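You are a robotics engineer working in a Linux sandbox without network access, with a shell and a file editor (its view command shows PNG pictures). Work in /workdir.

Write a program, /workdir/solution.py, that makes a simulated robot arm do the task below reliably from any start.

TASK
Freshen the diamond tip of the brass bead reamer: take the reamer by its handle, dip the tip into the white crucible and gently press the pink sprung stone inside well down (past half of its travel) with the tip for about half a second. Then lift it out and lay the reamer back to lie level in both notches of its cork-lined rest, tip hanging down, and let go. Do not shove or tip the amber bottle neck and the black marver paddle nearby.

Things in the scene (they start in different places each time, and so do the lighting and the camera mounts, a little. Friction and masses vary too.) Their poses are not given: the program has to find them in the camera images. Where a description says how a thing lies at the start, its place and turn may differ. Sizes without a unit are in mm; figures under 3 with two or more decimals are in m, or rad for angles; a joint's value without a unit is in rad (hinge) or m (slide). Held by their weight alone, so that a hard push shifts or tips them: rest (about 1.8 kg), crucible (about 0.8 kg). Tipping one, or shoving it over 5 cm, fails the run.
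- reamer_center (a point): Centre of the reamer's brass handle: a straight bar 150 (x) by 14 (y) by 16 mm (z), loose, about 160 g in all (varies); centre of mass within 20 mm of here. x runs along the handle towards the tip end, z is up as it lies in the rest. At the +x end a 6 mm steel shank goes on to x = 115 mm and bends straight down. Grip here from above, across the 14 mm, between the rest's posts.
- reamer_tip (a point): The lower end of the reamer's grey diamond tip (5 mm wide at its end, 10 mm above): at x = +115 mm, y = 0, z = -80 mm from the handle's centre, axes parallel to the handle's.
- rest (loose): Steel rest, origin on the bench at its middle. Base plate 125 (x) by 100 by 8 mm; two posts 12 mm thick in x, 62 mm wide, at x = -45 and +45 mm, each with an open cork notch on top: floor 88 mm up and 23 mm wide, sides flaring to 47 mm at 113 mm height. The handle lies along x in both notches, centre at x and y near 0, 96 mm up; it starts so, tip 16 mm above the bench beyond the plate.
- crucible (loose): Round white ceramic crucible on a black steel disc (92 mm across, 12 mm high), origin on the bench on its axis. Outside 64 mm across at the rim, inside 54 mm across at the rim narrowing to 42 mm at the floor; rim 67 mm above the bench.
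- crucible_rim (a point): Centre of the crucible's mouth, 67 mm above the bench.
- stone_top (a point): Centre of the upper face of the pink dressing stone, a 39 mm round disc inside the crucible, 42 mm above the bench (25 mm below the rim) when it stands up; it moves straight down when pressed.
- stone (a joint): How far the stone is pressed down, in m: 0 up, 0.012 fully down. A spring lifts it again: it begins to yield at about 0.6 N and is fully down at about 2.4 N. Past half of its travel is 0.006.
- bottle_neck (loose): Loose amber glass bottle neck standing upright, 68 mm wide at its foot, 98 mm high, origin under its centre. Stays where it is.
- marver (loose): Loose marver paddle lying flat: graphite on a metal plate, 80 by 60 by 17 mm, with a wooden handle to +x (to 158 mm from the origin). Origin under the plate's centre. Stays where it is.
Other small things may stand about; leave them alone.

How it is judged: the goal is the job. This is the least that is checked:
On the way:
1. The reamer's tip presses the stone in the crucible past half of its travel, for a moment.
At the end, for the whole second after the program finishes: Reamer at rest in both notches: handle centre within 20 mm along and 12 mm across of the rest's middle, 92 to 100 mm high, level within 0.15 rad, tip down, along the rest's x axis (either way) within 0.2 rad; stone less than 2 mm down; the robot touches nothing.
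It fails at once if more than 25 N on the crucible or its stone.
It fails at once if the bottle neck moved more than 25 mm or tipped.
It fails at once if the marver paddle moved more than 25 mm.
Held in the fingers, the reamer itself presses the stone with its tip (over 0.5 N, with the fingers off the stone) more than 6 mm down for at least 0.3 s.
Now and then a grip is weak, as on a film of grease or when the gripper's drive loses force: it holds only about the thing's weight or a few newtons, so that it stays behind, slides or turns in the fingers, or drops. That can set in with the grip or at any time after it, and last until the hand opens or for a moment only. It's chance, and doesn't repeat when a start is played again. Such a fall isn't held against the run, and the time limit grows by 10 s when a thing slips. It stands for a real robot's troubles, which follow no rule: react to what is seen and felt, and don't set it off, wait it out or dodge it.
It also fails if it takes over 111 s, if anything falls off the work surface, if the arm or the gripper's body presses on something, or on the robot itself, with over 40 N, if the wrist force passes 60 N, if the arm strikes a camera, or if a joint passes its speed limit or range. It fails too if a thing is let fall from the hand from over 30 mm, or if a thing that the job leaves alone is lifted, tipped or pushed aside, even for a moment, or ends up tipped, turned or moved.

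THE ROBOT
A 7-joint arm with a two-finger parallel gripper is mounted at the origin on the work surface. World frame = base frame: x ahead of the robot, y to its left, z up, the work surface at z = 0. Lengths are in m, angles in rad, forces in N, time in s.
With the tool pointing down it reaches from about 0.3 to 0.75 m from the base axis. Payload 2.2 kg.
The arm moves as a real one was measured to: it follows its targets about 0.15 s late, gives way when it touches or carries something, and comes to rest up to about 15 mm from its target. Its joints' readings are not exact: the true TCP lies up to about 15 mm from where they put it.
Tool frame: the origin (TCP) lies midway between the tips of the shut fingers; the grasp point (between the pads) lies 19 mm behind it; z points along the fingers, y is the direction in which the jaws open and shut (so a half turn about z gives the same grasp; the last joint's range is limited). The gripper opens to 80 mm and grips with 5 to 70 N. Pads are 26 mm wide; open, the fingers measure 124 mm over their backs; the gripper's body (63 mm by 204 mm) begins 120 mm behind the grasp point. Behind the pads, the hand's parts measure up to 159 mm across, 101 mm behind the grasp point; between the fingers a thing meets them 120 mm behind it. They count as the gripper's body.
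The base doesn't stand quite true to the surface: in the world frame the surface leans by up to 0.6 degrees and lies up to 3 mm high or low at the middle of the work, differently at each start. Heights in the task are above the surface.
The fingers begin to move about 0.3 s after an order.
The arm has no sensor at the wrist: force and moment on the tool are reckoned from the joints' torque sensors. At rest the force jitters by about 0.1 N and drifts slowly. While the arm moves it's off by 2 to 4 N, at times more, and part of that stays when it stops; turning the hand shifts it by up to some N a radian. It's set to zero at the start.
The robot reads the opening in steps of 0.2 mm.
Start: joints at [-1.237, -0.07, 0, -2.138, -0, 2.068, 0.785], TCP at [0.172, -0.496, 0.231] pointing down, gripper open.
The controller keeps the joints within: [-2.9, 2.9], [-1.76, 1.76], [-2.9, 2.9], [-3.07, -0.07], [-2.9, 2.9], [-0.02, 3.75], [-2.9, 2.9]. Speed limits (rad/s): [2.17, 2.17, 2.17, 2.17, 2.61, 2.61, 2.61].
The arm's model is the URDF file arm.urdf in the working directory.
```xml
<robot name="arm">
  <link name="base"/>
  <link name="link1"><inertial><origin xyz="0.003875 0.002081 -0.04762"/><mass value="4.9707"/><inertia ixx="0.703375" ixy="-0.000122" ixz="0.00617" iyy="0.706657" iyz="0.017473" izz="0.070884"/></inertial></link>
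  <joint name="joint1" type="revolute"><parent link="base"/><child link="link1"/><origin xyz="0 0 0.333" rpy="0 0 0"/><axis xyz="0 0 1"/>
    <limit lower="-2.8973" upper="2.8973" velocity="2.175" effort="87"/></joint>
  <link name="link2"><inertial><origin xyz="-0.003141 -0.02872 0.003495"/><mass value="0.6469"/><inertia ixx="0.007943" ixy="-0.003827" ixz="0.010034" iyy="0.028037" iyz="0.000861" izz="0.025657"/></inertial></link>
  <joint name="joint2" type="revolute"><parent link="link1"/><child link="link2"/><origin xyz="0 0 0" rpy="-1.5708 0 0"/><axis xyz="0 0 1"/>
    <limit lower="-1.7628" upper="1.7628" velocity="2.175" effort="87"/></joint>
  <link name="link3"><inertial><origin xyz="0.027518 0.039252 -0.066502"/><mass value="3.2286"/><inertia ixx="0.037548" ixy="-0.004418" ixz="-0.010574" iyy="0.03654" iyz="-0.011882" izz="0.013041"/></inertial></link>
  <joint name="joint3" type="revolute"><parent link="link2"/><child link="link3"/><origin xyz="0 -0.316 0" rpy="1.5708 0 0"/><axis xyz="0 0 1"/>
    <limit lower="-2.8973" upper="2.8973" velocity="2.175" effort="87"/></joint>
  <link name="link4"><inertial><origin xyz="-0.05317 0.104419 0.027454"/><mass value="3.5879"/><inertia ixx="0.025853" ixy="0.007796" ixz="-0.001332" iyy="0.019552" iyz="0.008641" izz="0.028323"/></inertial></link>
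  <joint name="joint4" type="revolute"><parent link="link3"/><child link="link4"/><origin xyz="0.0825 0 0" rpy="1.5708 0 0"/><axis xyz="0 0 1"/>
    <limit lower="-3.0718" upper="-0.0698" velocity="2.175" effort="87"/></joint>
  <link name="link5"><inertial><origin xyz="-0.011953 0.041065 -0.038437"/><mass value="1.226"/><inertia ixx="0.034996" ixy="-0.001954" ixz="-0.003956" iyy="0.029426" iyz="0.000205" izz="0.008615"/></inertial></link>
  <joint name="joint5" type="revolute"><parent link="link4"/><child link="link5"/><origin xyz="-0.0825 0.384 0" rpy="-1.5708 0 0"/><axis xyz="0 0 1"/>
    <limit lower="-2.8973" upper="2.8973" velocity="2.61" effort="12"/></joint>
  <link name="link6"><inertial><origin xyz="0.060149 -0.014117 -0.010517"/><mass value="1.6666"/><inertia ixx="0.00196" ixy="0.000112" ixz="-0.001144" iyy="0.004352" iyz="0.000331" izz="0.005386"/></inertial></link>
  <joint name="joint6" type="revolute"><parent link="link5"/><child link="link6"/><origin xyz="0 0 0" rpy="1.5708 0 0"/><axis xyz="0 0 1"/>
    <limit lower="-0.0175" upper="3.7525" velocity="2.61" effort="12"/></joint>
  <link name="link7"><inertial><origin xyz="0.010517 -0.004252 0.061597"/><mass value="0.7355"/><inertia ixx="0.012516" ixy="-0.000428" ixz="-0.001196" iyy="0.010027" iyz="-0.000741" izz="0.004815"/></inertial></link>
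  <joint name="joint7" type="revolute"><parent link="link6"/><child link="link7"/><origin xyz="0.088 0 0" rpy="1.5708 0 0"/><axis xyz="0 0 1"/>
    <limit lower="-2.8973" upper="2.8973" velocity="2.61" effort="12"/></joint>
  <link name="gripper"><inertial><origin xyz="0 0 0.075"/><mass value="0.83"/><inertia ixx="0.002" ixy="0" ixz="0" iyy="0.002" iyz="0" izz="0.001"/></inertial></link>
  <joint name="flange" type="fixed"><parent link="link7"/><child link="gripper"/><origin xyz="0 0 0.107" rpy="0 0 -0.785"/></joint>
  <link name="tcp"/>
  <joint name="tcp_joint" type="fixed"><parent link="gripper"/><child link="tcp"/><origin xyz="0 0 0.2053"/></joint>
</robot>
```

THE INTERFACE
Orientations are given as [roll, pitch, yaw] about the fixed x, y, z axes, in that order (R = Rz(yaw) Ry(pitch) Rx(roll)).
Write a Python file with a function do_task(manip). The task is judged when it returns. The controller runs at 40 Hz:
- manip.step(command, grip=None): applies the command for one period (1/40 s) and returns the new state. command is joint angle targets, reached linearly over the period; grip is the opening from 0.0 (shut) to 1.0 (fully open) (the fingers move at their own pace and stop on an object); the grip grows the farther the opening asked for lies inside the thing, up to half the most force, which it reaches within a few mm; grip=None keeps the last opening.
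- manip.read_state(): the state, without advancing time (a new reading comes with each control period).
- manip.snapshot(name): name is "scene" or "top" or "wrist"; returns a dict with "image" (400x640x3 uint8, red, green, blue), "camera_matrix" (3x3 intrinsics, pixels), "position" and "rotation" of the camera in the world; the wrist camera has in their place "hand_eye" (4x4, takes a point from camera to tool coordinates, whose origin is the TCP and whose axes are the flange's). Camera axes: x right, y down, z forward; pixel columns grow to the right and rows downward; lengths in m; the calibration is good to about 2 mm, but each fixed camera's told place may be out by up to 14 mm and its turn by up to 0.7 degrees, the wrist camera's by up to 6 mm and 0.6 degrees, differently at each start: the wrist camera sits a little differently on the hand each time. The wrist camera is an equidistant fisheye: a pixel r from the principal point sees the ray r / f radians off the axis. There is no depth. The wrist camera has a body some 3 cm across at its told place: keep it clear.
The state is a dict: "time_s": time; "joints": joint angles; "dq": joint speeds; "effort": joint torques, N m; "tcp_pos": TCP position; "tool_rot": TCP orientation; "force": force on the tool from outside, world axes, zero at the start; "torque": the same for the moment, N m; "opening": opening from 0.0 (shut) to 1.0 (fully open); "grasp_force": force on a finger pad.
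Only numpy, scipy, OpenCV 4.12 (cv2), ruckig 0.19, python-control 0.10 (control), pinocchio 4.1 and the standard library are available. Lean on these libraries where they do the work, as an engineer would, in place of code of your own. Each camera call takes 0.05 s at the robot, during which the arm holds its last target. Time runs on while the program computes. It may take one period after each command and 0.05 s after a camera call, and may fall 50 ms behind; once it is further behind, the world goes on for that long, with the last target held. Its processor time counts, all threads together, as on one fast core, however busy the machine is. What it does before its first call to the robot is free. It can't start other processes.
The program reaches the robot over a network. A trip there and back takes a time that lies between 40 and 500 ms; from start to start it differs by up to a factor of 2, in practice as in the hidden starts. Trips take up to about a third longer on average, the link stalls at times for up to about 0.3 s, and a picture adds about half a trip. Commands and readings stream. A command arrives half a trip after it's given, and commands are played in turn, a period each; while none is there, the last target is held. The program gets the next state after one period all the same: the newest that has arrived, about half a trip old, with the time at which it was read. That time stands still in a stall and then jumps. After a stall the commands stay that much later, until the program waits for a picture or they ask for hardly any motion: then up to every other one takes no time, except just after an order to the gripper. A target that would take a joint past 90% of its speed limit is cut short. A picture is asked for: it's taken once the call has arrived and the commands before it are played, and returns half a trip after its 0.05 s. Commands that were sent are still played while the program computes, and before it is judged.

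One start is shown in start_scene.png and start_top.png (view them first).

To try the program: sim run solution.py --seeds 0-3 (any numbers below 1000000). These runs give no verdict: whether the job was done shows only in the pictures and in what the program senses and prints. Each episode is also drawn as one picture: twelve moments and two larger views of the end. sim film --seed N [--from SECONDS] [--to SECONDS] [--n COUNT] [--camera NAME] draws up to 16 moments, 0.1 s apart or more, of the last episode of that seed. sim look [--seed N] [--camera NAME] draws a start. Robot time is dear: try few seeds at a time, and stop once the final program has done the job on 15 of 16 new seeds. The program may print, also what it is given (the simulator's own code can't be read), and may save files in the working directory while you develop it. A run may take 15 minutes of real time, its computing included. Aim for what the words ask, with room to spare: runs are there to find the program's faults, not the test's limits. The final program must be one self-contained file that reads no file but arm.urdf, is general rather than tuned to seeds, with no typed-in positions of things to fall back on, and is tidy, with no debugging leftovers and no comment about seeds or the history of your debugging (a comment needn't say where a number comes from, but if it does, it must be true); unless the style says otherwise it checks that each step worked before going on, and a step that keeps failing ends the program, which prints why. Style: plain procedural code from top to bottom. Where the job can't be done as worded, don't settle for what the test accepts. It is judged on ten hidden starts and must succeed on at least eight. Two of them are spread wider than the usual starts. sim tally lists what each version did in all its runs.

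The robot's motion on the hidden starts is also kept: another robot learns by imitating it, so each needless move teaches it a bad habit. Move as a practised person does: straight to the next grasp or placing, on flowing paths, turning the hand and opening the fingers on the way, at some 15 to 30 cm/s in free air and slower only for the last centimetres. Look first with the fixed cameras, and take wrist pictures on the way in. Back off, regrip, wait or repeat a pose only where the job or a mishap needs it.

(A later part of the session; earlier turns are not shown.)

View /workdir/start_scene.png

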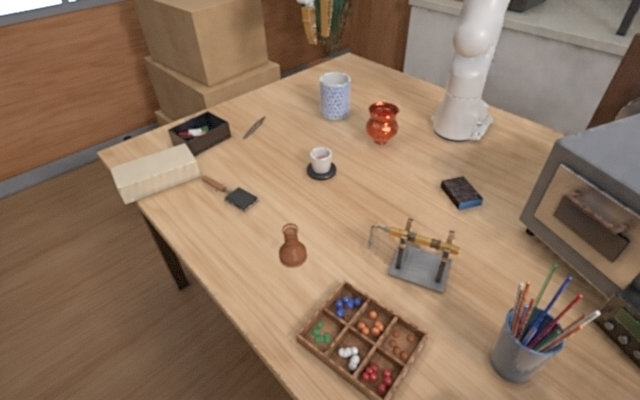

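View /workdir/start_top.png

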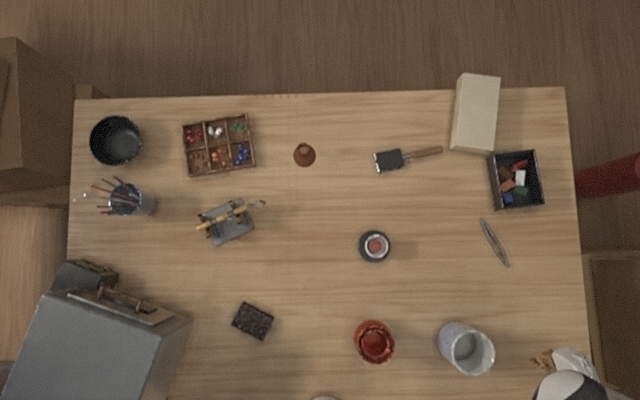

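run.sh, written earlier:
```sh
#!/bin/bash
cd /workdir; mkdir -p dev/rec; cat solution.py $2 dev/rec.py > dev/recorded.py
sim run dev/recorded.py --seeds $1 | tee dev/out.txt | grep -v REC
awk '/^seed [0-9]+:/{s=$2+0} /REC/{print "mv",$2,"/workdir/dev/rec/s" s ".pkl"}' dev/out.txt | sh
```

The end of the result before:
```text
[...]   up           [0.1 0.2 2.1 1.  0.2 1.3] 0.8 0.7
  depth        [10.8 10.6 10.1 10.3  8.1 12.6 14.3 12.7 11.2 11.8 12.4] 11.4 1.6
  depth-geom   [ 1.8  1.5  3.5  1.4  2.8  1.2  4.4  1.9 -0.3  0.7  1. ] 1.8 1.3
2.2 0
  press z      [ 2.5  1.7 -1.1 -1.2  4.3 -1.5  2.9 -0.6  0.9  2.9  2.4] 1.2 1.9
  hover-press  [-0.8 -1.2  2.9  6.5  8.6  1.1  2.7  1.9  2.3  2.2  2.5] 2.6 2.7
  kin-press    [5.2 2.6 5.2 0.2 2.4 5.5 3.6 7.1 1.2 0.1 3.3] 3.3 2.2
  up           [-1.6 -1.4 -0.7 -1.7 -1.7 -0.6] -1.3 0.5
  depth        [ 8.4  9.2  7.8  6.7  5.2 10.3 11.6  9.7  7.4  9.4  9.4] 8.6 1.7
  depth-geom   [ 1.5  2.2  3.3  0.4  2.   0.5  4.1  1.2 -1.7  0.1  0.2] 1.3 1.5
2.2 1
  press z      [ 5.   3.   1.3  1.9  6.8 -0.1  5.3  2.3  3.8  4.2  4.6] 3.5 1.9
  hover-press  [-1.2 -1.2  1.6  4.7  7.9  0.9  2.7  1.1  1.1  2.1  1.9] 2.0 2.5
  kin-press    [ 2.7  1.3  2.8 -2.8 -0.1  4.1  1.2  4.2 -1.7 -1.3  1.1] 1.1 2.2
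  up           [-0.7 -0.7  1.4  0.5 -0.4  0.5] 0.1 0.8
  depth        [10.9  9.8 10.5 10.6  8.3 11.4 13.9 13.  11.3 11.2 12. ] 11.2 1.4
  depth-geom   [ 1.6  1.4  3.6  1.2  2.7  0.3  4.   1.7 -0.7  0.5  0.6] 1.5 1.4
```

```bash
cd /workdir; cat > dev/t10.py <<'E'
from replay import *
import io,contextlib
from scipy.optimize import least_squares
np.set_printoptions(suppress=True,linewidth=200,precision=2)
G=[];ST=[]
for s in range(11):
    with contextlib.redirect_stdout(io.StringIO()): d,F=replay(s)
    Q=np.array([x[2]['joints'] for x in d['log']]); Z={}
    for w in (.001,.003,.006,.012):
        z=np.zeros(7); L=[z]
        for a,b in zip(Q,Q[1:]): z=np.clip(z+(b-a)/w,-1,1); L.append(z)
        Z[w]={i:np.clip(L[p[3]-1]+(p[2]['joints']-Q[p[3]-1])/w,-1,1) for i,p in enumerate(d['pics']) if i}
    def ob(i,k):
        T=F[i][k][6]; q=d['pics'][i][2]['joints']; J=S.jacobian(q); J[:3]-=S.pin.skew(T[:3,3]-S.tool_pose(q)[:3,3])@J[3:]
        return np.r_[T[:3,3],S.heading(T)],J[[0,1,2,5]],{w:Z[w][i] for w in Z}
    G+=[(s,[1,1,.4,.2],[ob(1,1),ob(2,0),ob(5,1),ob(6,0)]),(s,[1,1,1,0],[ob(3,1),ob(4,1)]),(s,[0,0,1,0],[ob(1,2),ob(2,1),ob(6,1)])]
    print(s,Z[.003][3],Z[.003][4])
for w in Z:
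    A=[];y=[]
    for s,W,O in G:
        P=np.array([o[0] for o in O]); J=np.array([o[1]*o[2][w] for o in O])
        A.append(((J-J.mean(0))*np.array(W)[:,None]).reshape(-1,7)); y.append(((P-P.mean(0))*W).ravel()*1000)
    a,b=np.vstack(A),np.concatenate(y); r=least_squares(lambda x:a@x-b,np.zeros(7),loss='soft_l1'); print(w,r.x,b.std(),r.fun.std())
    if w==.003:
        for k in range(1,33,3): print('  ',2*y[k][:3],2*(y[k]-A[k]@r.x)[:3])
E
python3 dev/t10.py
```

```text
0 [-1. -1.  1. -1. -1.  1. -1.] [-0.99  1.    1.   -1.    1.    1.   -1.  ]
1 [-1.   1.   1.   1.   0.4  1.  -1. ] [-0.99  1.    1.   -1.    0.4   1.   -1.  ]
2 [-1. -1.  1. -1. -1.  1. -1.] [ 1.   1.   0.1 -1.   1.   1.  -1. ]
3 [-1.    1.    1.    1.    0.03 -1.   -1.  ] [ 1.    1.   -1.   -1.    0.03  1.    1.  ]
4 [-1.   1.   1.   1.   0.1 -1.  -1. ] [ 1.   1.  -1.  -1.   0.1  1.   1. ]
5 [-1. -1.  1. -1.  0.  1. -1.] [ 1.    1.    0.65 -1.   -0.    1.   -0.99]
6 [-1.    1.    1.    1.    0.45 -1.   -1.  ] [ 1.    1.    0.86 -1.    0.45  1.    1.  ]
7 [-1.  1.  1.  1.  1.  1. -1.] [-0.43  1.    1.   -1.    1.    1.   -1.  ]
8 [-1.    0.08  1.    0.22  1.    0.99 -1.  ] [-1.    1.    1.   -1.    1.    1.   -0.99]
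9 [-1. -1.  1. -1.  0.  1. -1.] [-1.  1.  1. -1.  0.  1. -1.]
10 [-1.  1.  1.  1.  1.  1. -1.] [-0.    1.    0.97 -1.    1.    1.   -1.  ]
0.001 [ 0.27 -1.31  2.26  1.03  1.53  1.02  1.23] 1.3462324858607166 1.2295680631075716
0.003 [-0.63 -1.32  1.76  1.05  1.07  1.11  1.37] 1.3462324858607166 1.2282380027272692
   [ 5.85 -0.94 -0.49] [6.14 0.19 0.21]
   [ 1.14 -5.01  0.88] [-0.36 -4.61 -0.17]
   [ 1.6  -1.01  1.07] [ 1.84 -1.73  2.29]
   [0.32 2.32 5.01] [-0.91 -0.97  4.38]
   [0.89 2.13 7.57] [ 0.03 -1.23  6.94]
   [ 2.16 -2.92  0.97] [ 2.54 -3.93  2.4 ]
   [ 0.12 -0.39  1.91] [-0.72 -1.24  1.15]
   [-0.13 -5.44  1.62] [-1.79 -5.33  0.63]
   [-1.31 -4.52  1.5 ] [-1.92 -4.4   1.54]
   [-1.14 -4.37  1.74] [-0.43 -4.59  3.18]
   [ 0.73 -4.1   1.54] [-1.   -4.36  0.53]
0.006 [-2.92 -1.35 -0.74  1.08  1.57  1.07  1.4 ] 1.3462324858607166 1.215627010731967
0.012 [-3.57 -1.26 -0.9   0.95  1.01  0.75  0.85] 1.3462324858607166 1.2002069945733096
```

```bash
cd /workdir; cat > dev/t11.py <<'E'
from replay import *
import matplotlib; matplotlib.use('Agg'); import matplotlib.pyplot as plt
np.set_printoptions(suppress=True,linewidth=200,precision=1)
for s in (3,4,8):
    d=pickle.load(open(f'dev/rec/s{s}.pkl','rb')); _,p,st,n=d['pics'][3]
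    print(s,list(p),st['time_s'])
    for q,g,x in d['log'][n-12:n+8:2]: print('  %.2f'%x['time_s'],1000*(x['tcp_pos']-st['tcp_pos']))
fig,ax=plt.subplots(4,2,figsize=(18,12))
for k,s in enumerate((4,8)):
    d=pickle.load(open(f'dev/rec/s{s}.pkl','rb')); L=[x[2] for x in d['log']]; t=[x['time_s'] for x in L]
    ax[0,k].plot(t,[x['tcp_pos'] for x in L]); ax[1,k].plot(t,[np.linalg.norm(S.jacobian(x['joints'])[:3]@x['dq']) for x in L]); ax[2,k].plot(t,[x['force'] for x in L]); ax[3,k].plot(t,[x['dq'] for x in L])
    for p in d['pics']: ax[1,k].axvline(p[2]['time_s'],c='r')
for a in ax.flat:a.grid()
plt.tight_layout();plt.savefig('dev/g.png')
E
python3 dev/t11.py
```

View /workdir/dev/g.png

```text
3 ['image', 'camera_matrix', 'hand_eye'] 9.9417
  8.98 [-100.6  112.5  -19.8]
  9.03 [-100.2  111.5   -9.4]
  9.08 [-98.  108.5  -0.7]
  9.14 [-92.6 101.2   7.2]
  9.19 [-85.9  91.3  12.1]
  9.24 [-77.8  79.1  14.9]
  10.07 [-0.4  0.   0.1]
  10.12 [-0.5  0.   0.1]
  10.18 [-0.5  0.   0. ]
  10.23 [-0.6  0.   0. ]
4 ['image', 'camera_matrix', 'hand_eye'] 9.4083
  8.50 [-92.2  48.9 -49.7]
  8.54 [-92.8  48.9 -38.7]
  8.59 [-93.3  48.7 -26.4]
  8.63 [-92.7  48.3 -17. ]
  8.70 [-87.6  45.4  -4. ]
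  8.75 [-80.   40.5   4.1]
  9.49 [-0.3 -0.   0.2]
  9.54 [-0.5 -0.   0.2]
  9.59 [-0.6 -0.   0.1]
  9.63 [-0.7 -0.   0.1]
8 ['image', 'camera_matrix', 'hand_eye'] 11.0167
  10.22 [15.7 47.3  0.4]
  10.25 [13.2 39.8  0.2]
  10.32 [ 8.4 25.4 -0.2]
  10.38 [ 5.7 17.7 -0.2]
  10.41 [ 4.1 13.4 -0.2]
  10.44 [ 2.6  9.7 -0.2]
  11.02 [0. 0. 0.]
  11.02 [0. 0. 0.]
  11.25 [-0.  -0.2  0. ]
  11.28 [-0.  -0.2  0. ]
```

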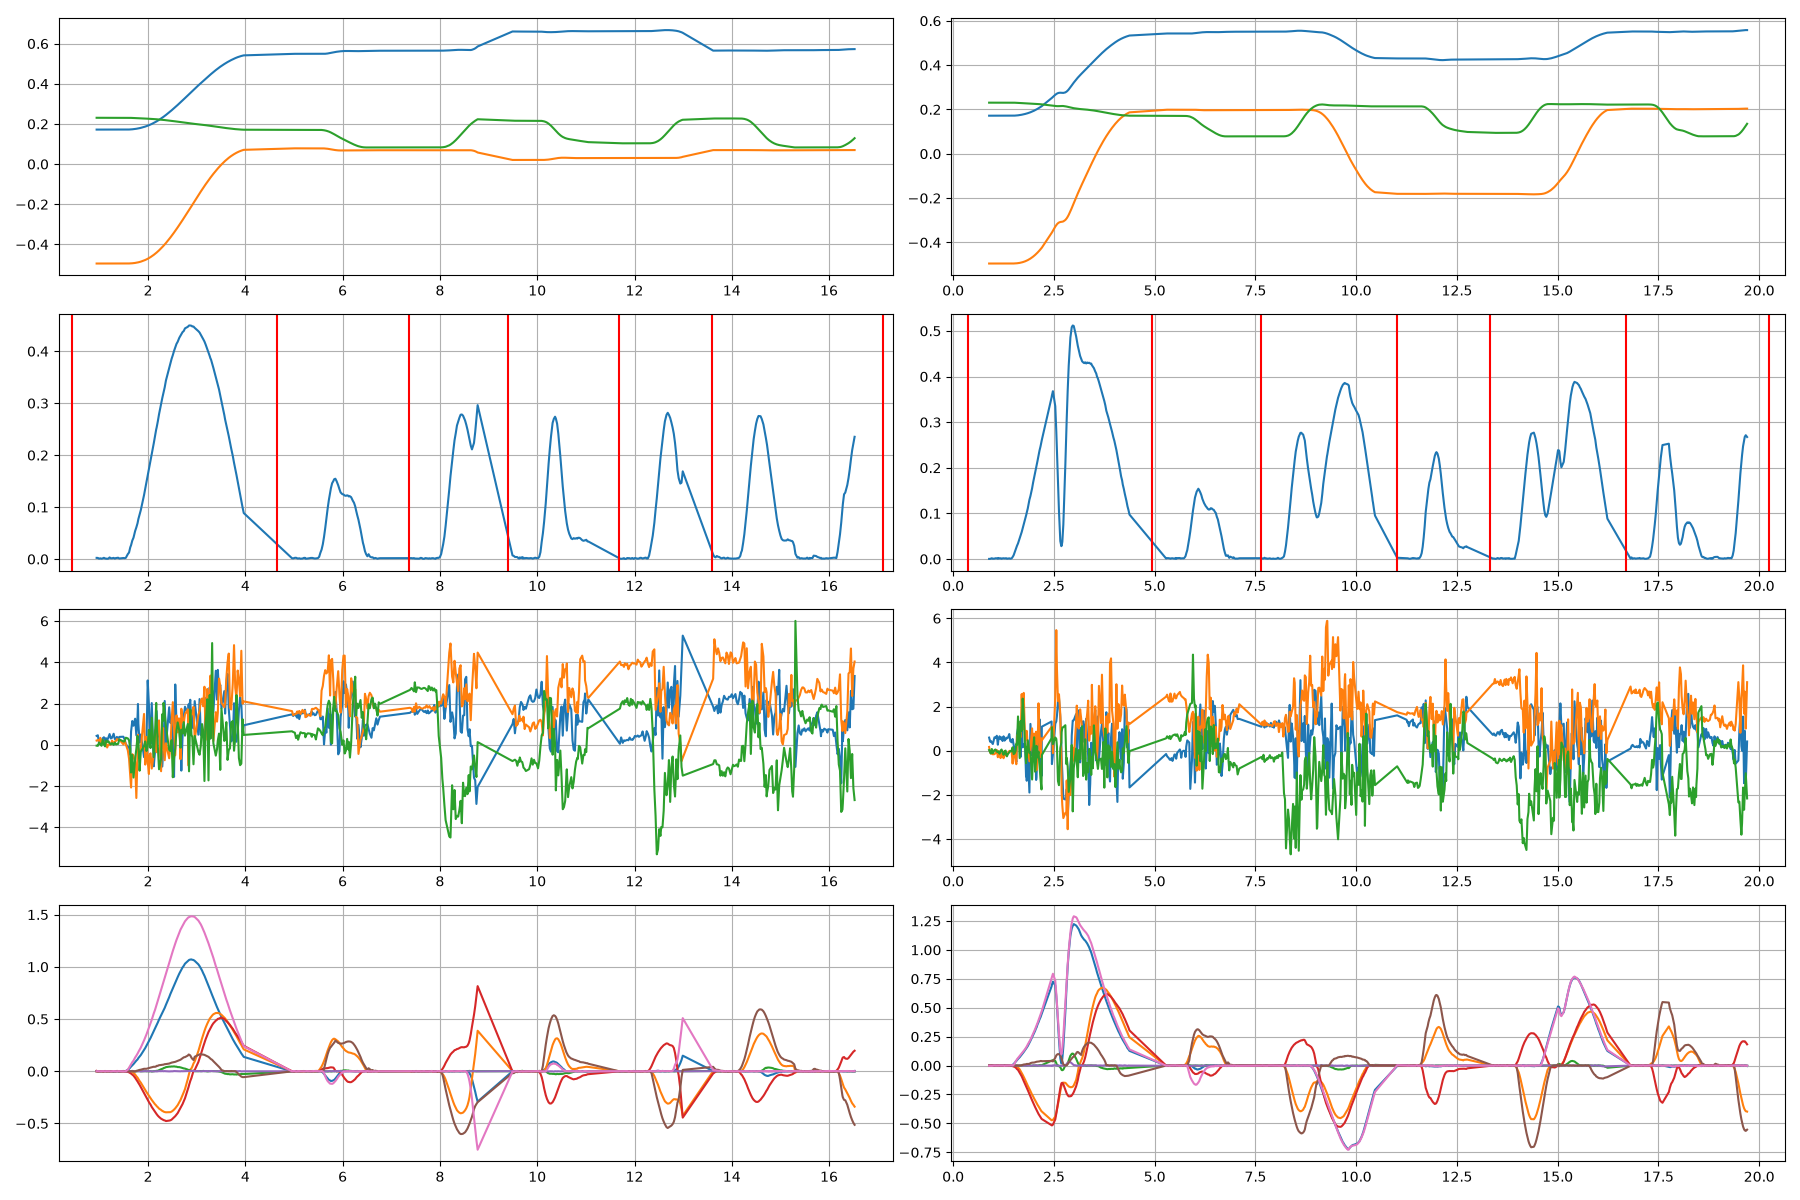

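```bash
cd /workdir; PYTHONPATH=dev python3 - <<'E'
from ed import *
B("TIP = np","\n\n# ------",'''TIP = np.array([0.115, 0, -0.080])  # in the reamer's frame
PAD = np.array([0, 0, -0.019])      # the grasp point in the tool frame
REST_HEIGHT = 0.096                 # of the handle's centre in the notches
LOOK_HEIGHT = 0.185                 # of the grasp point for a picture before a grasp
CARRY_HEIGHT = 0.240                # clears the bottle neck even if the reamer swings down
STONE_HEIGHT = 0.042
FULL_DEPTH = 0.012                  # the stone's travel
GOOD_DEPTH = 0.009                  # half of it, and room for the error of the reading
FAST, BRISK, SLOW = 0.28, 0.20, 0.04
SHUT, NARROW, AJAR, OPEN = 0.0, 0.16, 0.55, 1.0


class Dropped(Exception):
    """The shut fingers hold nothing."""
''')
R("def nudges(rows)",'''def slope(frame):
    """How far the x axis points below the level."""
    return -np.arcsin(frame[2, 0])


def nudges(rows)''')
R("slope = np.linalg.norm(rgb","steep = np.linalg.norm(rgb"); R("slope[:-2], slope[1:-1], slope[2:]","steep[:-2], steep[1:-1], steep[2:]")
B("CRUCIBLE = np","\n\n# ------",'''DISC = circle((0, 0, 11), 46, 4, DARK, 72)
RIM = np.vstack([circle((0, 0, 67), 32, 3, -DARK, 48), circle((0, 0, 67), 27, -3, -DARK, 48)])
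STONE = circle((0, 0, 42), 19.5, 4, PINK, 72)

# Edges across the handle: its ends and two bands of dark rings.
MARKS = mirrored(
    0,
    line((74.7, -4, 7), (74.7, 4, 7), (3, 0, 0), YELLOW, 8),
    line((17, -4, 8), (17, 4, 8), (1.2, 0, 0), -DARK, 5),
    line((35, -4, 8), (35, 4, 8), (-1.2, 0, 0), -DARK, 5))


def reamer_model(side):
    """The reamer from above, in a frame with x to the tip end and z up. With side 0 the tip
    hangs down; with +1 or -1 the reamer lies on its side and the tip points to +y or -y."""
    half, top = (8, 6) if side else (7, 7)
    flanks = mirrored(1,
                      line((-72, half, top), (-40, half, top), (0, 3, 0), YELLOW, 8),
                      line((-14, half, top), (14, half, top), (0, 3, 0), YELLOW, 8),
                      line((40, half, top), (72, half, top), (0, 3, 0), YELLOW, 10),
                      line((77, 6, 0), (85, 6, 0), (0, 3, 0), GREY, 3),
                      line((91, 3, 0), (110, 3, 0), (0, 2.5, 0), GREY, 7))
    if side:
        bend = [line((115 + x, 15 * side, 0), (115 + x, 70 * side, 0), (x, 0, 0), GREY, 10) for x in (-3, 3)]
    else:
        bend = [line((117.5, -1, -6), (117.5, 1, -6), (3, 0, 0), ANY, 3)]
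    return np.vstack([MARKS, flanks, *bend])


REAMER = {side: reamer_model(side) for side in (0, 1, -1)}
GRASP = pose(PAD, (np.pi, 0, 0))  # the reamer in the tool frame, its tip on the camera's side
HALF_TURN = pose(rpy=(0, 0, np.pi))
''')
B("def search(","def find_edges",'''def merits(view, model, poses):
    """For each of the poses, how well the picture shows the model's contrasts there."""
    probes = np.vstack([model[:, :3] - model[:, 6:9], model[:, :3] + model[:, 6:9]])
    pixels = project(view, apply(poses, probes))
    inside, outside = np.split(sample(view.log, pixels), 2, axis=1)
    clear = np.minimum(*np.split(sample(view.clear, pixels), 2, axis=1))
    return ((np.clip(contrast(model, inside - outside), -0.3, 1) - 0.25) * clear).sum(1)


def search(view, model, poses):
    return poses[merits(view, model, poses).argmax()]


''')
B("def fixed_view(","\n\n# ------",'''def top_view(robot):
    picture = robot.manip.snapshot("top")
    return make_view(picture, pose(picture["position"], picture["rotation"]), fisheye=False)


def survey(robot):
    """What is known of the scene. 'offset' will be the top camera's error, once the wrist has looked."""
    view = top_view(robot)
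    maps = colour_maps(view)
    rest, crucible = spot_rest(view, maps), spot_crucible(view, maps)
    hide(view, apply(rest, list(itertools.product((-0.085, 0.125), (-0.014, 0.014), (REST_HEIGHT,)))))
    return SimpleNamespace(first_view=view, rest=rest, crucible=crucible, offset=None, pressed=False,
                           glassware=spot_glassware(view, maps, crucible))


def spot_fallen_reamer(view, first_view):
    """A bar of the handle's size that the first picture did not show; None if there is none."""
    change = view.log - first_view.log
    change -= np.median(change[::4, ::4], axis=(0, 1))
    change = abs(change).mean(2) + abs(change[..., 1] - change[..., 2])
    change = plan_view(view, np.minimum(change / 0.25, 1) * first_view.clear, 0.014)
    found = []
    for yaw, u, v in turned_kernels():
        bar = (u < 0.075) & (abs(v) < 0.007)
        score = np.minimum(*(stands_out(change, bar, (u < 0.075) & (abs(v - flank) < 0.005))
                             for flank in (-0.02, 0.02)))
        found.append((score.max(), yaw, best_cell(score)))
    score, yaw, place = max(found)
    note("fallen", pose(place, (0, 0, yaw)), score)
    return pose(place, (0, 0, yaw)) if score > 0.25 else None
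''')
R('''    for yaw in np.arange(0, np.pi, np.pi / 30):
        u = abs(KERNEL_X * np.cos(yaw) + KERNEL_Y * np.sin(yaw))
        v = KERNEL_Y * np.cos(yaw) - KERNEL_X * np.sin(yaw)
''','''    for yaw, u, v in turned_kernels():
''')
R("def best_cell(",'''def turned_kernels():
    """For each yaw of a half turn: the kernel cells' distance along it and offset across it."""
    return [(yaw, abs(KERNEL_X * np.cos(yaw) + KERNEL_Y * np.sin(yaw)),
             KERNEL_Y * np.cos(yaw) - KERNEL_X * np.sin(yaw))
            for yaw in np.arange(-np.pi / 2, np.pi / 2, np.pi / 30)]


def best_cell(''')
B("    if not choices:\n        raise RuntimeError(f\"no posture","\n\ndef send",'''    return min(choices, key=lambda joints: abs(joints[2]) + 0.2 * abs(joints[6] - start[6]), default=None)
''')
R('"""Joints for a tool pose: little swivel and wrist travel, and room to the joint limits."""','"""Joints for a tool pose with little swivel and wrist travel; None if all are near a limit."""')
B("def leg(","\n\n# ------",'''def leg(tool, speed, posture=None):
    """A straight piece of a move. The elbow and wrist end as in posture, if one is given."""
    return SimpleNamespace(tool=tool, speed=speed, posture=posture)


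def ramp(time):
    """Distance gone at a speed that rises smoothly from 0 to 1 in RAMP_TIME."""
    u = np.clip(time / RAMP_TIME, 0, 1)
    return RAMP_TIME * (u ** 3 - u ** 4 / 2) + np.maximum(time - RAMP_TIME, 0)


def plan(joints, legs):
    """Joint targets, one a period. Each leg speeds up while the one before it slows down."""
    origin = previous = tool_pose(joints)
    swivel = joints[2]
    changes, ends = [], [0.0]
    for piece in legs:
        shift = piece.tool[:3, 3] - previous[:3, 3]
        spin = swing = 0.0
        if piece.posture is not None:
            swing = piece.posture[2] - swivel
            spin = (piece.posture - joints) @ [1, 0, 1, 0, 0, 0, -1]  # picks the way round
            spin += (heading(piece.tool) - heading(previous) - spin + np.pi) % (2 * np.pi) - np.pi
        turn = pin.log3((piece.tool @ inverse(pose(rpy=(0, 0, spin)) @ previous))[:3, :3])
        changes.append(np.r_[shift, turn, 0, 0, spin, swing])
        ends.append(ends[-1] + max(np.linalg.norm(shift) / piece.speed, np.linalg.norm(turn) / 0.7,
                                   abs(spin) / 0.9, abs(swing) / 0.5, DT))
        previous = piece.tool

    path = []
    for time in np.arange(DT, ends[-1] + RAMP_TIME + DT, DT):
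        change = -np.diff(ramp(time - np.array(ends))) / np.diff(ends) @ changes
        tool = origin.copy()
        tool[:3, 3] += change[:3]
        tool[:3, :3] = pin.exp3(change[3:6]) @ pin.exp3(change[6:9]) @ origin[:3, :3]
        joints = solve_joints(tool, joints, swivel + change[9])
        if joints is None or room(joints)[:6].min() < 0.05:
            raise RuntimeError(f"the way to {previous[:3, 3].round(3)} is beyond the arm's reach")
        path.append(np.r_[joints[:6], np.clip(joints[6], -WRIST_STOP, WRIST_STOP)])
    return path


def empty_handed(robot):
    return robot.grip == SHUT and robot.state["opening"] < 0.05


def move(robot, *legs, force_limit=np.inf):
    """Follow the legs. Returns False, having eased off, if something pushes up by over force_limit."""
    resting_force = robot.state["force"][2]
    for joints in plan(robot.joints, legs):
        step = joints - robot.joints
        periods = max(int(np.ceil(max(abs(step) / (0.8 * DT * MODEL.velocityLimit)))), 1)
        for _ in range(periods):
            send(robot, robot.joints + step / periods)
        if empty_handed(robot):
            for share in np.linspace(0.9, 0, 10):
                ahead = robot.joints + share * step / periods
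                send(robot, np.where(room(ahead) > 0.05, ahead, robot.joints))
            raise Dropped
        if robot.state["force"][2] - resting_force > force_limit:
            move(robot, leg(raised(tool_pose(robot.state["joints"]), 0.002), BRISK))
            return False
    return True
''')
R("WRIST_STOP = ","RAMP_TIME = 0.55\nWRIST_STOP = ")
R('''    hold(robot, 0.2)
    picture = robot.manip.snapshot("wrist")
    robot.state = robot.manip.read_state()
''','''    hold(robot, settle)
    picture = robot.manip.snapshot("wrist")
    robot.state = robot.manip.read_state()
    if empty_handed(robot):
        raise Dropped
''')
R("def wrist_view(robot):","def wrist_view(robot, settle=0.35):")
B("def see_reamer_in_rest(",None,'''def see_lying_reamer(view, places):
    """The reamer lying level near one of the places, as (pose, side); None if it is not there."""
    place = search(view, REAMER[0][::2], places)
    nearby = grid(span(0.012, 0.001), span(0.001, 0.001), span(0.008, 0.004))
    nearby = np.vstack([place @ nearby, place @ HALF_TURN @ nearby])
    scores = {side: merits(view, model, nearby) for side, model in REAMER.items()}
    side = max(scores, key=lambda side: scores[side].max())
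    reamer, share = fit(view, REAMER[side], nearby[scores[side].argmax()], [0.01, 0.01, 0.01, 0, 0, 0.1])
    _, marks = fit(view, MARKS, reamer, np.zeros(6))
    note(f"lying side {side} marks {marks:.2f} {[s.reshape(2, -1).max(1).round().tolist() for s in scores.values()]}", inverse(places[len(places) // 2]) @ reamer, share)
    return (reamer, side) if share > 0.4 and marks > 0.45 else None


def see_held(robot, view):
    """Bring robot.held up to date and mask the reamer out of the view. True if it has slipped."""
    model, known = REAMER[robot.side], view.tool @ robot.held
    reamer, share = fit(view, model, known, [0.0002, 0.002, 0.0002, 0, 0.05, 0.02])
    _, marks = fit(view, MARKS, reamer, np.zeros(6))
    slipped = share < 0.4 or marks < 0.4 or abs(slope(reamer) - slope(known)) > 0.045
    note(f"held marks {marks:.2f}", inverse(known) @ reamer, share)
    if slipped:
        turns = view.tool @ GRASP @ grid(pitch=np.arange(-1.0, 1.45, 0.06))
        slides = grid(span(0.045, 0.0015), z=np.arange(-0.02, 0.006, 0.004))
        reamer = search(view, model, (turns[:, None] @ slides).reshape(-1, 4, 4))
        reamer, share = fit(view, model, reamer, [0.003, 0.002, 0.003, 0, 0.05, 0.02])
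        if share < 0.3:  # it is out of sight only when it hangs tip down behind the fingers
            reamer = view.tool @ GRASP @ pose(rpy=(0, 1.25, 0))
        robot.held = inverse(view.tool) @ reamer
        note("slipped", inverse(GRASP) @ robot.held, share)
        print("the reamer has shifted in the fingers")
    for ends, half, z in (((-0.075, 0.088), 0.008, 0), ((0.088, 0.118), 0.003, 0), ((0.11, 0.12), 0.005, -0.07)):
        hide(view, apply(reamer, list(itertools.product(ends, (-half, half), (z,)))))
    return slipped


def see_crucible(view, guess, reach):
    """The crucible within reach of the guess; None if it is not seen."""
    places = pose(guess[:3, 3]) @ grid(span(reach, 0.003), span(reach, 0.003))
    crucible = search(view, np.vstack([DISC, RIM, STONE])[::3], places)
    eye = apply(inverse(crucible), view.camera[:3, 3])
    at_rim = DISC[:, :2] + (eye[:2] - DISC[:, :2]) * (RIM[0, 2] - DISC[0, 2]) / (eye[2] - DISC[0, 2])
    beside_cup = np.linalg.norm(at_rim, axis=1) > 0.035
    crucible, share = fit(view, np.vstack([DISC[beside_cup], RIM]), crucible, [0.01, 0.01, 0.02, 0.02, 0.02, 0])
    note("crucible", crucible, share)
    return crucible if share > 0.45 else None


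def see_stone_depth(view, crucible):
    """How far the stone is down. Redness alone tells its edge from the dark gap around it."""
    red = SimpleNamespace(**vars(view))
    red.image = cv2.merge([view.image[..., 0] - view.image[..., 1]] * 3)
    stone, share = fit(red, STONE, raised(crucible, -0.006), [0, 0, 0.03, 0, 0, 0])
    return crucible[2, 3] - stone[2, 3] if share > 0.4 else 0.0


def note(name, T, share=0):
    print(name, (np.r_[T[:3, 3], Rotation.from_matrix(T[:3, :3]).as_euler("xyz")] * 1000).round(1).tolist(), round(share, 2))


# ---------------------------------------------------------------- steps of the job

def travel(robot, tool, height, lowest):
    """Rise until the grasp point is at height, then cross to the tool pose, in a posture from
    which the hand can go straight down to the TCP height 'lowest'."""
    posture = choose_posture(raised(tool, lowest + 0.04 - tool[2, 3]), robot.joints)
    here = tool_pose(robot.joints)
    rise = height - apply(here, PAD)[2]
    lift = [leg(raised(here, rise), BRISK)] if rise > 0.005 else []
    move(robot, *lift, leg(tool, FAST, posture))


def look_in_rest(robot, scene):
    """Go over the rest with an empty hand. Returns (pose, side) of a reamer in the notches, or None."""
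    over = raised(scene.rest, LOOK_HEIGHT)
    travel(robot, over @ inverse(GRASP), over[2, 3], 0.09)
    view = wrist_view(robot)
    rest = see_rest(view, scene.rest, 0.052)
    if rest is None:
        raise RuntimeError("the wrist camera does not show the rest")
    notches = raised(rest, REST_HEIGHT + 0.005)  # the plate's bevel makes it look a little low
    found = see_lying_reamer(view, notches @ grid(span(0.03, 0.002), span(0.008, 0.002), yaw=span(0.06, 0.03)))
    if scene.offset is None:
        if found is None:
            raise RuntimeError("the wrist camera does not show the reamer in its rest")
        rest[2, 3] = found[0][2, 3] - REST_HEIGHT
        scene.offset = pose(rest[:3, 3] - scene.rest[:3, 3])
        scene.crucible = scene.offset @ scene.crucible
        scene.glassware = scene.glassware + scene.offset[:2, 3]
    else:
        rest[2, 3] = scene.rest[2, 3]
    scene.rest = rest @ HALF_TURN if found and found[0][:3, 0] @ rest[:3, 0] < 0 else rest
    return found


def look_on_bench(robot, scene):
    """Clear the top camera's view and look for a fallen reamer. Returns (pose, side) or None."""
    travel(robot, robot.home, CARRY_HEIGHT, robot.home[2, 3])
    hold(robot, 0.3)
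    place = spot_fallen_reamer(top_view(robot), scene.first_view)
    if place is None:
        return None
    place = raised(scene.offset @ place, 0.007)
    for reach in (0.042, 0.021):
        travel(robot, raised(place, 0.15) @ inverse(GRASP), 0.15, 0.0)
        view = wrist_view(robot)
        found = see_lying_reamer(view, place @ grid(span(reach, 0.003), span(reach, 0.003), yaw=span(0.12, 0.04)))
        if found is None or found[0][:3, 0] @ place[:3, 0] > 0:
            break
        place = found[0]  # the tip is at the other end: turn the hand round and look again
    return found


def clearance(scene, points):
    """The least distance, seen from above, from the points to the rest's posts and the glassware."""
    posts = apply(scene.rest, list(itertools.product((-0.05, 0.05), span(0.03, 0.01), (0,))))
    return np.linalg.norm(points[:, None, :2] - np.vstack([posts[:, :2], scene.glassware]), axis=-1).min()


def take(robot, scene, reamer, side, in_rest):
    """Go down from above the reamer, grip its handle and measure how it sits. True if it is held."""
    if in_rest:  # keep the fingers between the posts
        along = (inverse(scene.rest) @ reamer)[0, 3]
        tool = reamer @ pose((np.clip(along, -0.015, 0.015) - along, 0, 0.001)) @ inverse(GRASP)
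    else:  # keep the fingertips off the bench, and their backs off the things around
        backs = np.outer(span(0.05, 0.01), (0, 1, 0))
        tools = [reamer @ pose((x, 0, 0.014)) @ inverse(GRASP) for x in (0, 0.018, -0.018, 0.035, -0.035)]
        tool = next((tool for tool in tools if clearance(scene, apply(tool, backs)) > 0.018), None)
        if tool is None:
            raise RuntimeError("there is no room for the fingers beside the fallen reamer")
    robot.grip, robot.side = AJAR, side
    posture = choose_posture(raised(tool, 0.035), robot.joints)
    legs = [leg(raised(tool, 0.045), 0.14, posture), leg(raised(tool, 0.012), 0.12), leg(tool, SLOW)]
    if posture is not None and abs(posture[6] - robot.joints[6]) > 1:  # wind the wrist round up here
        legs[0] = leg(raised(tool, tool_pose(robot.joints)[2, 3] - tool[2, 3]), BRISK, posture)
    if not move(robot, *legs, force_limit=14):
        print("the fingers met something on the way down")
        return False

    robot.grip = SHUT
    view = wrist_view(robot, settle=0.65)
    note("track", inverse(tool) @ view.tool, robot.state["grasp_force"])
    reamer = reamer @ pose((0, (inverse(reamer) @ view.tool)[1, 3], 0))
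    places = reamer @ grid(span(0.006, 0.001), span(0.002, 0.002), span(0.004, 0.002), yaw=span(0.04, 0.02))
    reamer, share = fit(view, REAMER[side], search(view, REAMER[side], places), [0.003, 0.002, 0.003, 0, 0, 0.02])
    robot.held = inverse(view.tool) @ reamer
    note(f"grasp {robot.joints.round(2)}", inverse(GRASP) @ robot.held, share)
    if share < 0.35:
        print("the handle does not sit between the fingers")
        robot.grip = AJAR
        hold(robot, 0.6)
        return False
    if in_rest and not side and abs(reamer[2, 3] - REST_HEIGHT - scene.rest[2, 3]) < 0.004:
        scene.rest[2, 3] = reamer[2, 3] - REST_HEIGHT
    return True


def on_stone(scene, yaw):
    """The level reamer with its tip just on the stone."""
    return pose(apply(scene.crucible, (0, 0, STONE_HEIGHT)), (0, 0, yaw)) @ pose(-TIP)


def choose_press_yaw(robot, scene):
    """The heading nearest the rest's that keeps handle and fingers off the things by the crucible."""
    outline = [(x, 0, 0) for x in span(0.075, 0.015)] + [(0, -0.015, 0), (0, 0.015, 0)]
    choices = []
    for turn in span(1.8, 0.1):
        reamer = on_stone(scene, heading(scene.rest) + turn)
        joints = solve_joints(raised(reamer, 0.03) @ inverse(robot.held), robot.joints, robot.joints[2])
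        if joints is not None and room(joints).min() > 0.1:
            choices.append((abs(turn) + 50 * max(0.045 - clearance(scene, apply(reamer, outline)), 0), turn))
    if not choices:
        raise RuntimeError("the crucible is out of reach")
    return heading(scene.rest) + min(choices)[1]


def press_stone(robot, scene):
    """Carry the reamer to the crucible and press. True if the stone was seen well down."""
    yaw = choose_press_yaw(robot, scene)
    over = raised(on_stone(scene, yaw), CARRY_HEIGHT - STONE_HEIGHT + TIP[2])
    move(robot, leg(raised(tool_pose(robot.joints), CARRY_HEIGHT - REST_HEIGHT), BRISK),
         leg(over @ inverse(GRASP), FAST))
    view = wrist_view(robot)
    if see_held(robot, view):
        return False
    scene.crucible = see_crucible(view, scene.crucible, 0.036)
    if scene.crucible is None:
        raise RuntimeError("the wrist camera does not show the crucible")

    touch = on_stone(scene, yaw) @ inverse(robot.held)
    legs = [leg(raised(touch, 0.05), BRISK), leg(raised(touch, 0.008), 0.09), leg(raised(touch, -FULL_DEPTH), 0.03)]
    for _ in range(3):
        unhindered = move(robot, *legs, force_limit=12)
        view = wrist_view(robot, settle=0.25)
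        slipped = see_held(robot, view)
        crucible = see_crucible(view, scene.crucible, 0.009)
        if crucible is None:
            break
        depth = see_stone_depth(view, crucible)
        note("tip", inverse(crucible) @ view.tool @ robot.held @ pose(TIP))
        print(f"the stone is seen {1000 * depth:.1f} mm down")
        if depth > GOOD_DEPTH:
            return True
        if slipped or not unhindered:
            break
        legs = [leg(raised(tool_pose(robot.joints), -min(FULL_DEPTH - depth, 0.005)), 0.03)]
    return False


def swing_level(scene, reamer, tool):
    """Tool poses, all turned as now, that bring the held reamer down level into the notches.

    A steep reamer is first stood on its low end, the tip on the bench or the butt in the rear
    notch, and swung down about that end, turning in the fingers.
    """
    gripped = apply(inverse(reamer) @ tool, PAD)
    steep = slope(reamer)
    points = []
    if abs(steep) > 0.3:
        end, support = (TIP, (0.108, 0, -0.002)) if steep > 0 else ((-0.055, 0, -0.008), (-0.051, 0, 0.088))
        points = [apply(pose(support, (0, angle, 0)), gripped - end)
                  for angle in np.linspace(steep, 0.3 * np.sign(steep), 5)]
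    points.append((np.clip(gripped[0], -0.018, 0.018), gripped[1], gripped[2] + REST_HEIGHT - 0.0005))
    return [pose(apply(scene.rest, point) - apply(tool, PAD)) @ tool for point in points]


def lay_in_rest(robot, scene):
    """Carry the reamer over the rest, lower it into the notches and let go."""
    for _ in range(3):
        over = raised(scene.rest, CARRY_HEIGHT)
        travel(robot, over @ inverse(GRASP), over[2, 3], 0.08)
        view = wrist_view(robot)
        see_held(robot, view)
        rest = see_rest(view, scene.rest, 0.016)
        if rest is not None and np.linalg.norm((rest - scene.rest)[:2, 3]) > 0.008:
            scene.rest = raised(rest, scene.rest[2, 3] - rest[2, 3])

        # Lean the hand, as far as the joints allow, against any turn of the reamer in the fingers.
        for lean in np.linspace(np.clip(slope(inverse(GRASP) @ robot.held), -0.6, 0.6), 0, 4):
            tool = raised(scene.rest, CARRY_HEIGHT) @ pose(rpy=(0, -lean, 0)) @ inverse(GRASP)
            posture = choose_posture(raised(tool, 0.12 - tool[2, 3]), robot.joints)
            if posture is not None and abs(posture[6] - robot.joints[6]) < 1.5:
                break
        else:
            posture = None
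        if abs(lean) > 0.2:
            move(robot, leg(tool, BRISK, posture))
            see_held(robot, wrist_view(robot))

        way = swing_level(scene, tool @ robot.held, tool)
        move(robot, leg(raised(way[0], 0.045), BRISK, posture), leg(raised(way[0], 0.012), 0.09),
             *(leg(point, SLOW) for point in way), force_limit=16)
        if tool_pose(robot.joints)[2, 3] - way[-1][2, 3] < 0.015:
            robot.grip = AJAR
            hold(robot, 0.5)
            return
        print("the reamer met something above the notches")
    raise RuntimeError("the reamer does not go down into the notches")


def lies_well(scene, reamer):
    x, y, z = (inverse(scene.rest) @ reamer)[:3, 3]
    return (abs(x) < 0.013 and abs(y) < 0.009 and abs(z - REST_HEIGHT) < 0.007
            and abs(heading(inverse(scene.rest) @ reamer)) < 0.12)


def freshen_tip(robot):
    scene = survey(robot)
    laid = fell_elsewhere = False
    for _ in range(7):
        # Find the reamer: in the rest, or else wherever it has fallen.
        found = look_on_bench(robot, scene) if fell_elsewhere else None
        in_rest = found is None
        if in_rest:
            found = look_in_rest(robot, scene)
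        if found is None:
            if fell_elsewhere:
                raise RuntimeError("the reamer lies neither in its notches nor flat on the bench")
            fell_elsewhere = True
            continue
        reamer, side = found
        if scene.pressed and laid and in_rest and not side and lies_well(scene, reamer):
            return
        laid = fell_elsewhere = False

        if in_rest and side:
            roll_upright(robot, reamer)
            continue
        try:
            if take(robot, scene, reamer, side, in_rest):
                if in_rest and not scene.pressed:
                    scene.pressed = press_stone(robot, scene)
                lay_in_rest(robot, scene)
                laid = True
        except Dropped:
            print("the reamer has slipped out of the fingers")
            robot.grip = OPEN
            fell_elsewhere = np.linalg.norm(robot.state["tcp_pos"][:2] - scene.rest[:2, 3]) > 0.05
    raise RuntimeError("too many tries have gone wrong")


def do_task(manip):
    state = manip.read_state()
    joints = np.array(state["joints"], float)
    robot = SimpleNamespace(
        manip=manip, state=state, home=tool_pose(joints),
        joints=joints, grip=OPEN,             # what the arm and fingers were last asked for
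        sense=np.zeros(7), lead=np.zeros(7),  # each joint's last direction, and its lead against friction
        mount=None,                           # the wrist camera in the tool frame
        held=None, side=0)                    # the reamer in the tool frame, and which side it lies on
    try:
        freshen_tip(robot)
        print("done: the stone was pressed and the reamer lies in its rest")
    except RuntimeError as problem:
        print(f"stopped: {problem}")
''')
R("def lies_well(",'''def roll_upright(robot, reamer):
    """Roll a reamer that lies on its side in the notches: straddle the bend of the shank, so that
    one finger pushes the tip down, then narrow the fingers until the shank hangs straight."""
    astride = reamer @ pose((TIP[0], 0, -0.02)) @ inverse(GRASP)
    robot.grip = AJAR
    posture = choose_posture(raised(astride, 0.04), robot.joints)
    if move(robot, leg(raised(astride, 0.1), BRISK, posture), leg(raised(astride, 0.045), BRISK),
            leg(astride, SLOW), force_limit=10):
        for robot.grip in np.linspace(AJAR, NARROW, 30):
            send(robot, robot.joints)
        hold(robot, 0.4)
        robot.grip = AJAR
        hold(robot, 0.4)


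def lies_well(''')
R("        for robot.grip in np.linspace(AJAR, NARROW, 30):\n","        for opening in np.linspace(AJAR, NARROW, 30):\n            robot.grip = opening\n")
E
dev/run.sh 3-4; dev/run.sh 12; dev/run.sh 17; dev/run.sh 23
```

```text
seed 3: ran (30.05 s, 1.68 s of it while the program computed)
  peaks (forces smoothed over 0.04 s; joint_speed as a share of its limit): {'wrist_N': 3.5, 'joint_speed': 0.32}
  printed:
    fingers [1.3, 0.8, -3.4, 3.1, -3.9, -0.6] 0.89
    rest [541.1, 62.3, -10.9, 0.0, 0.0, -1484.3] 0.81
    lying side 0 marks 0.78 [[63.0, 44.0], [58.0, 41.0], [58.0, 41.0]] [-5.9, -3.5, 6.2, 0.0, 0.0, 8.6] 0.7
    track [-0.1, -0.1, -0.7, 0.1, 0.2, 3.1] 9.26
    grasp [ 0.13  0.19  0.   -2.24 -0.    2.43  2.39] [-2.7, -0.1, -1.5, -0.1, 0.2, 3.0] 0.77
    the reamer has slipped out of the fingers
    rest [541.1, 61.6, -11.7, 0.0, 0.0, -1480.6] 0.86
    lying side 0 marks 1.00 [[63.0, 44.0], [58.0, 41.0], [58.0, 41.0]] [-6.3, -0.2, 5.5, 0.0, 0.0, -1.4] 0.73
    track [0.1, -0.0, -0.7, 0.0, 0.5, 3.2] 35.0
    grasp [ 0.12  0.2   0.   -2.23 -0.    2.43  2.39] [-3.2, 0.0, -0.2, -0.0, 0.5, 0.8] 0.8
    held marks 0.91 [0.1, -0.0, -0.0, -0.0, -7.4, 1.0] 0.84
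    crucible [638.6, -153.4, 2.4, -28.5, -23.5, 0.3] 0.98
    held marks 0.94 [0.1, -0.1, -0.1, 0.0, -49.7, -1.7] 0.82
    slipped [-3.2, -0.0, -0.6, 0.0, -45.7, -0.4] 0.85
    the reamer has shifted in the fingers
    crucible [637.9, -148.7, 1.6, -16.3, -25.7, 0.2] 0.81
    tip [-0.6, -7.2, 36.0, -25.7, -26.5, -1482.9] 0
    the stone is seen 12.2 mm down
    held marks 0.94 [-0.0, 0.0, 0.0, 0.0, 39.4, 0.7] 0.91
    rest [542.4, 59.4, -12.4, 0.0, 0.0, -1487.3] 0.88
    rest [541.5, 61.4, -11.6, 0.0, 0.0, -1476.6] 0.89
    lying side 0 marks 0.94 [[58.0, 41.0], [51.0, 38.0], [50.0, 38.0]] [3.4, 0.0, 7.0, 0.0, 0.0, -19.8] 0.77
    done: the stone was pressed and the reamer lies in its rest
seed 4: ran (21.75 s, 0.88 s of it while the program computed)
  peaks (forces smoothed over 0.04 s; joint_speed as a share of its limit): {'wrist_N': 3.06, 'joint_speed': 0.36}
  printed:
    fingers [2.6, 0.6, 3.8, 1.9, -1.3, -4.4] 0.88
    rest [567.9, 70.5, -1.0, 0.0, 0.0, -1877.1] 0.91
    lying side 0 marks 0.86 [[62.0, 41.0], [57.0, 38.0], [57.0, 38.0]] [1.7, -3.2, 2.8, 0.0, 0.0, 0.3] 0.62
    track [0.2, 0.0, -0.9, 0.1, 0.0, 2.6] 35.0
    grasp [ 0.12  0.25  0.   -2.14 -0.    2.38  2.78] [-0.6, -0.1, -2.3, -0.1, 0.0, 2.8] 0.87
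    held marks 0.53 [-0.0, 0.0, 0.0, 0.0, -0.6, -0.1] 0.65
    crucible [651.0, -90.1, 7.8, -22.8, -9.6, 0.1] 0.98
    held marks 0.82 [-0.0, -0.0, 0.0, 0.0, -27.7, -0.9] 0.75
    crucible [650.3, -86.0, 6.6, -11.5, -12.9, 0.1] 0.87
    tip [-0.8, -3.0, 32.1, -15.7, 10.5, -1679.1] 0
    the stone is seen 10.7 mm down
    held marks 0.62 [-0.0, 0.0, 0.1, 0.0, -16.1, -0.4] 0.82
    rest [569.3, 67.6, -4.2, 0.0, 0.0, -1879.5] 0.91
    rest [567.7, 69.1, -4.6, 0.0, 0.0, -1880.3] 0.96
    lying side 0 marks 0.94 [[60.0, 39.0], [55.0, 38.0], [55.0, 38.0]] [0.6, 1.0, 6.5, 0.0, 0.0, -5.5] 0.68
    done: the stone was pressed and the reamer lies in its rest
seed 3 drawn, picture: /workdir/pics/film_17_3.png
seed 4 drawn, picture: /workdir/pics/film_17_4.png
2 run
seed 12: ran (12.25 s, 0.77 s of it while the program computed)
  peaks (forces smoothed over 0.04 s; joint_speed as a share of its limit): {'wrist_N': 3.58, 'joint_speed': 0.44}
  printed:
    fingers [2.0, -0.5, -4.5, 5.7, -8.2, 1.3] 0.76
    rest [447.5, 278.2, -1.1, 0.0, 0.0, -1804.7] 0.99
    lying side 0 marks 0.89 [[56.0, 38.0], [48.0, 34.0], [48.0, 37.0]] [-2.7, -4.9, -0.5, 0.0, 0.0, 6.4] 0.61
    track [3.0, -2.9, 1.5, 10.0, 18.1, 2.4] 35.0
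    grasp [ 1.91  0.72 -1.4  -2.23  0.89  2.16  2.55] [-1.6, -2.1, -0.3, -9.4, 18.4, 31.2] 0.63
    stopped: the way to [ 0.665 -0.097  0.224] is beyond the arm's reach
seed 12 drawn, picture: /workdir/pics/film_18_12.png
1 run
seed 17: ran (21.84 s, 0.78 s of it while the program computed)
  peaks (forces smoothed over 0.04 s; joint_speed as a share of its limit): {'wrist_N': 3.55, 'joint_speed': 0.32}
  printed:
    fingers [4.1, -0.3, -4.6, -4.2, -3.4, 4.4] 0.74
    rest [677.6, 40.1, 0.8, 0.0, 0.0, -1649.0] 0.78
    lying side 0 marks 0.83 [[62.0, 41.0], [55.0, 38.0], [55.0, 43.0]] [-5.1, -4.7, 1.4, 0.0, 0.0, -5.0] 0.7
    track [0.1, 0.8, -0.7, 0.1, 0.2, 2.2] 34.99
    grasp [ 0.07  0.53  0.   -1.69 -0.    2.22  2.51] [-1.8, -0.6, -2.9, -0.1, 0.2, 10.2] 0.78
    held marks 0.71 [-0.0, 0.3, 0.0, -0.0, 1.4, -6.5] 0.72
    crucible [611.5, -337.6, 5.3, -24.3, -12.4, 0.2] 0.95
    held marks 0.76 [-0.0, 0.3, -0.0, 0.2, -25.5, -11.8] 0.73
    crucible [611.8, -332.6, 3.7, -19.5, -12.4, 0.1] 0.93
    tip [-1.5, -3.0, 32.0, -15.1, 20.4, -1650.4] 0
    the stone is seen 10.5 mm down
    held marks 0.74 [0.0, 0.3, -0.0, 0.1, -16.7, -8.7] 0.85
    rest [677.5, 37.4, -1.7, 0.0, 0.0, -1651.3] 0.86
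    rest [676.8, 38.9, -1.6, 0.0, 0.0, -1652.7] 0.94
    lying side 0 marks 0.75 [[63.0, 45.0], [58.0, 47.0], [58.0, 46.0]] [1.8, 0.7, 2.8, 0.0, 0.0, 3.1] 0.55
    done: the stone was pressed and the reamer lies in its rest
seed 17 drawn, picture: /workdir/pics/film_19_17.png
1 run
seed 23: ran (34.3 s, 1.88 s of it while the program computed)
  peaks (forces smoothed over 0.04 s; joint_speed as a share of its limit): {'wrist_N': 4.98, 'joint_speed': 0.45}
  printed:
    fingers [-0.8, 1.2, -5.7, -2.9, -6.9, 3.3] 0.77
    rest [600.3, 220.4, -2.3, 0.0, 0.0, -1844.8] 0.93
    lying side 0 marks 0.92 [[54.0, 35.0], [51.0, 33.0], [51.0, 35.0]] [2.8, -0.9, 4.6, 0.0, 0.0, -3.9] 0.75
    track [0.8, -0.1, -1.3, 2.4, 2.6, 2.6] 35.33
    grasp [ 0.89  0.5  -0.6  -1.85  0.36  2.25  2.76] [-2.5, -0.2, -2.8, -2.4, 2.7, 2.1] 0.77
    the reamer has slipped out of the fingers
    rest [601.0, 220.2, -2.7, 0.0, 0.0, -1844.5] 0.97
    lying side 0 marks 0.86 [[53.0, 36.0], [48.0, 32.0], [48.0, 33.0]] [2.5, 0.6, 5.3, 0.0, 0.0, -2.0] 0.74
    track [0.5, 0.3, -1.0, 1.5, 2.3, 2.4] 15.51
    grasp [ 0.89  0.51 -0.6  -1.84  0.36  2.24  2.75] [-2.2, -0.3, -3.3, -1.5, 2.3, 2.2] 0.72
    the reamer has slipped out of the fingers
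    rest [600.9, 220.1, -2.5, 0.0, 0.0, -1846.9] 0.95
    lying side 0 marks 0.92 [[54.0, 35.0], [50.0, 32.0], [50.0, 34.0]] [2.3, 1.9, 5.3, 0.0, 0.0, -0.3] 0.76
    track [0.1, 0.7, -0.9, 1.4, 1.7, 2.1] 35.0
    grasp [ 0.89  0.51 -0.6  -1.84  0.36  2.24  2.75] [-2.3, -1.3, -3.5, -1.4, 1.7, 4.0] 0.82
    held marks 1.00 [0.0, 1.0, -0.1, 0.0, -9.3, -4.4] 0.83
    crucible [698.5, -178.9, 10.7, -31.0, -16.2, 0.3] 0.95
    held marks 1.00 [0.1, 0.9, -0.1, 0.1, -45.0, -4.2] 0.84
    slipped [-2.2, -0.4, -4.0, 0.0, -41.4, -0.2] 0.8
    the reamer has shifted in the fingers
    crucible [698.6, -173.4, 9.0, -26.4, -16.5, 0.2] 0.89
    tip [-4.6, -8.5, 37.2, -27.5, -35.5, -2153.5] 0
    the stone is seen 9.7 mm down
    held marks 0.79 [-0.0, 0.2, -0.0, -0.0, 33.0, -1.5] 0.81
    rest [603.3, 218.1, -3.5, 0.0, 0.0, -1845.8] 0.99
    rest [601.8, 219.4, -3.5, 0.0, 0.0, -1842.8] 0.93
    lying side 0 marks 0.72 [[54.0, 37.0], [46.0, 33.0], [46.0, 34.0]] [3.2, 0.8, 6.2, 0.0, 0.0, -8.4] 0.68
    done: the stone was pressed and the reamer lies in its rest
seed 23 drawn, picture: /workdir/pics/film_20_23.png
1 run
```

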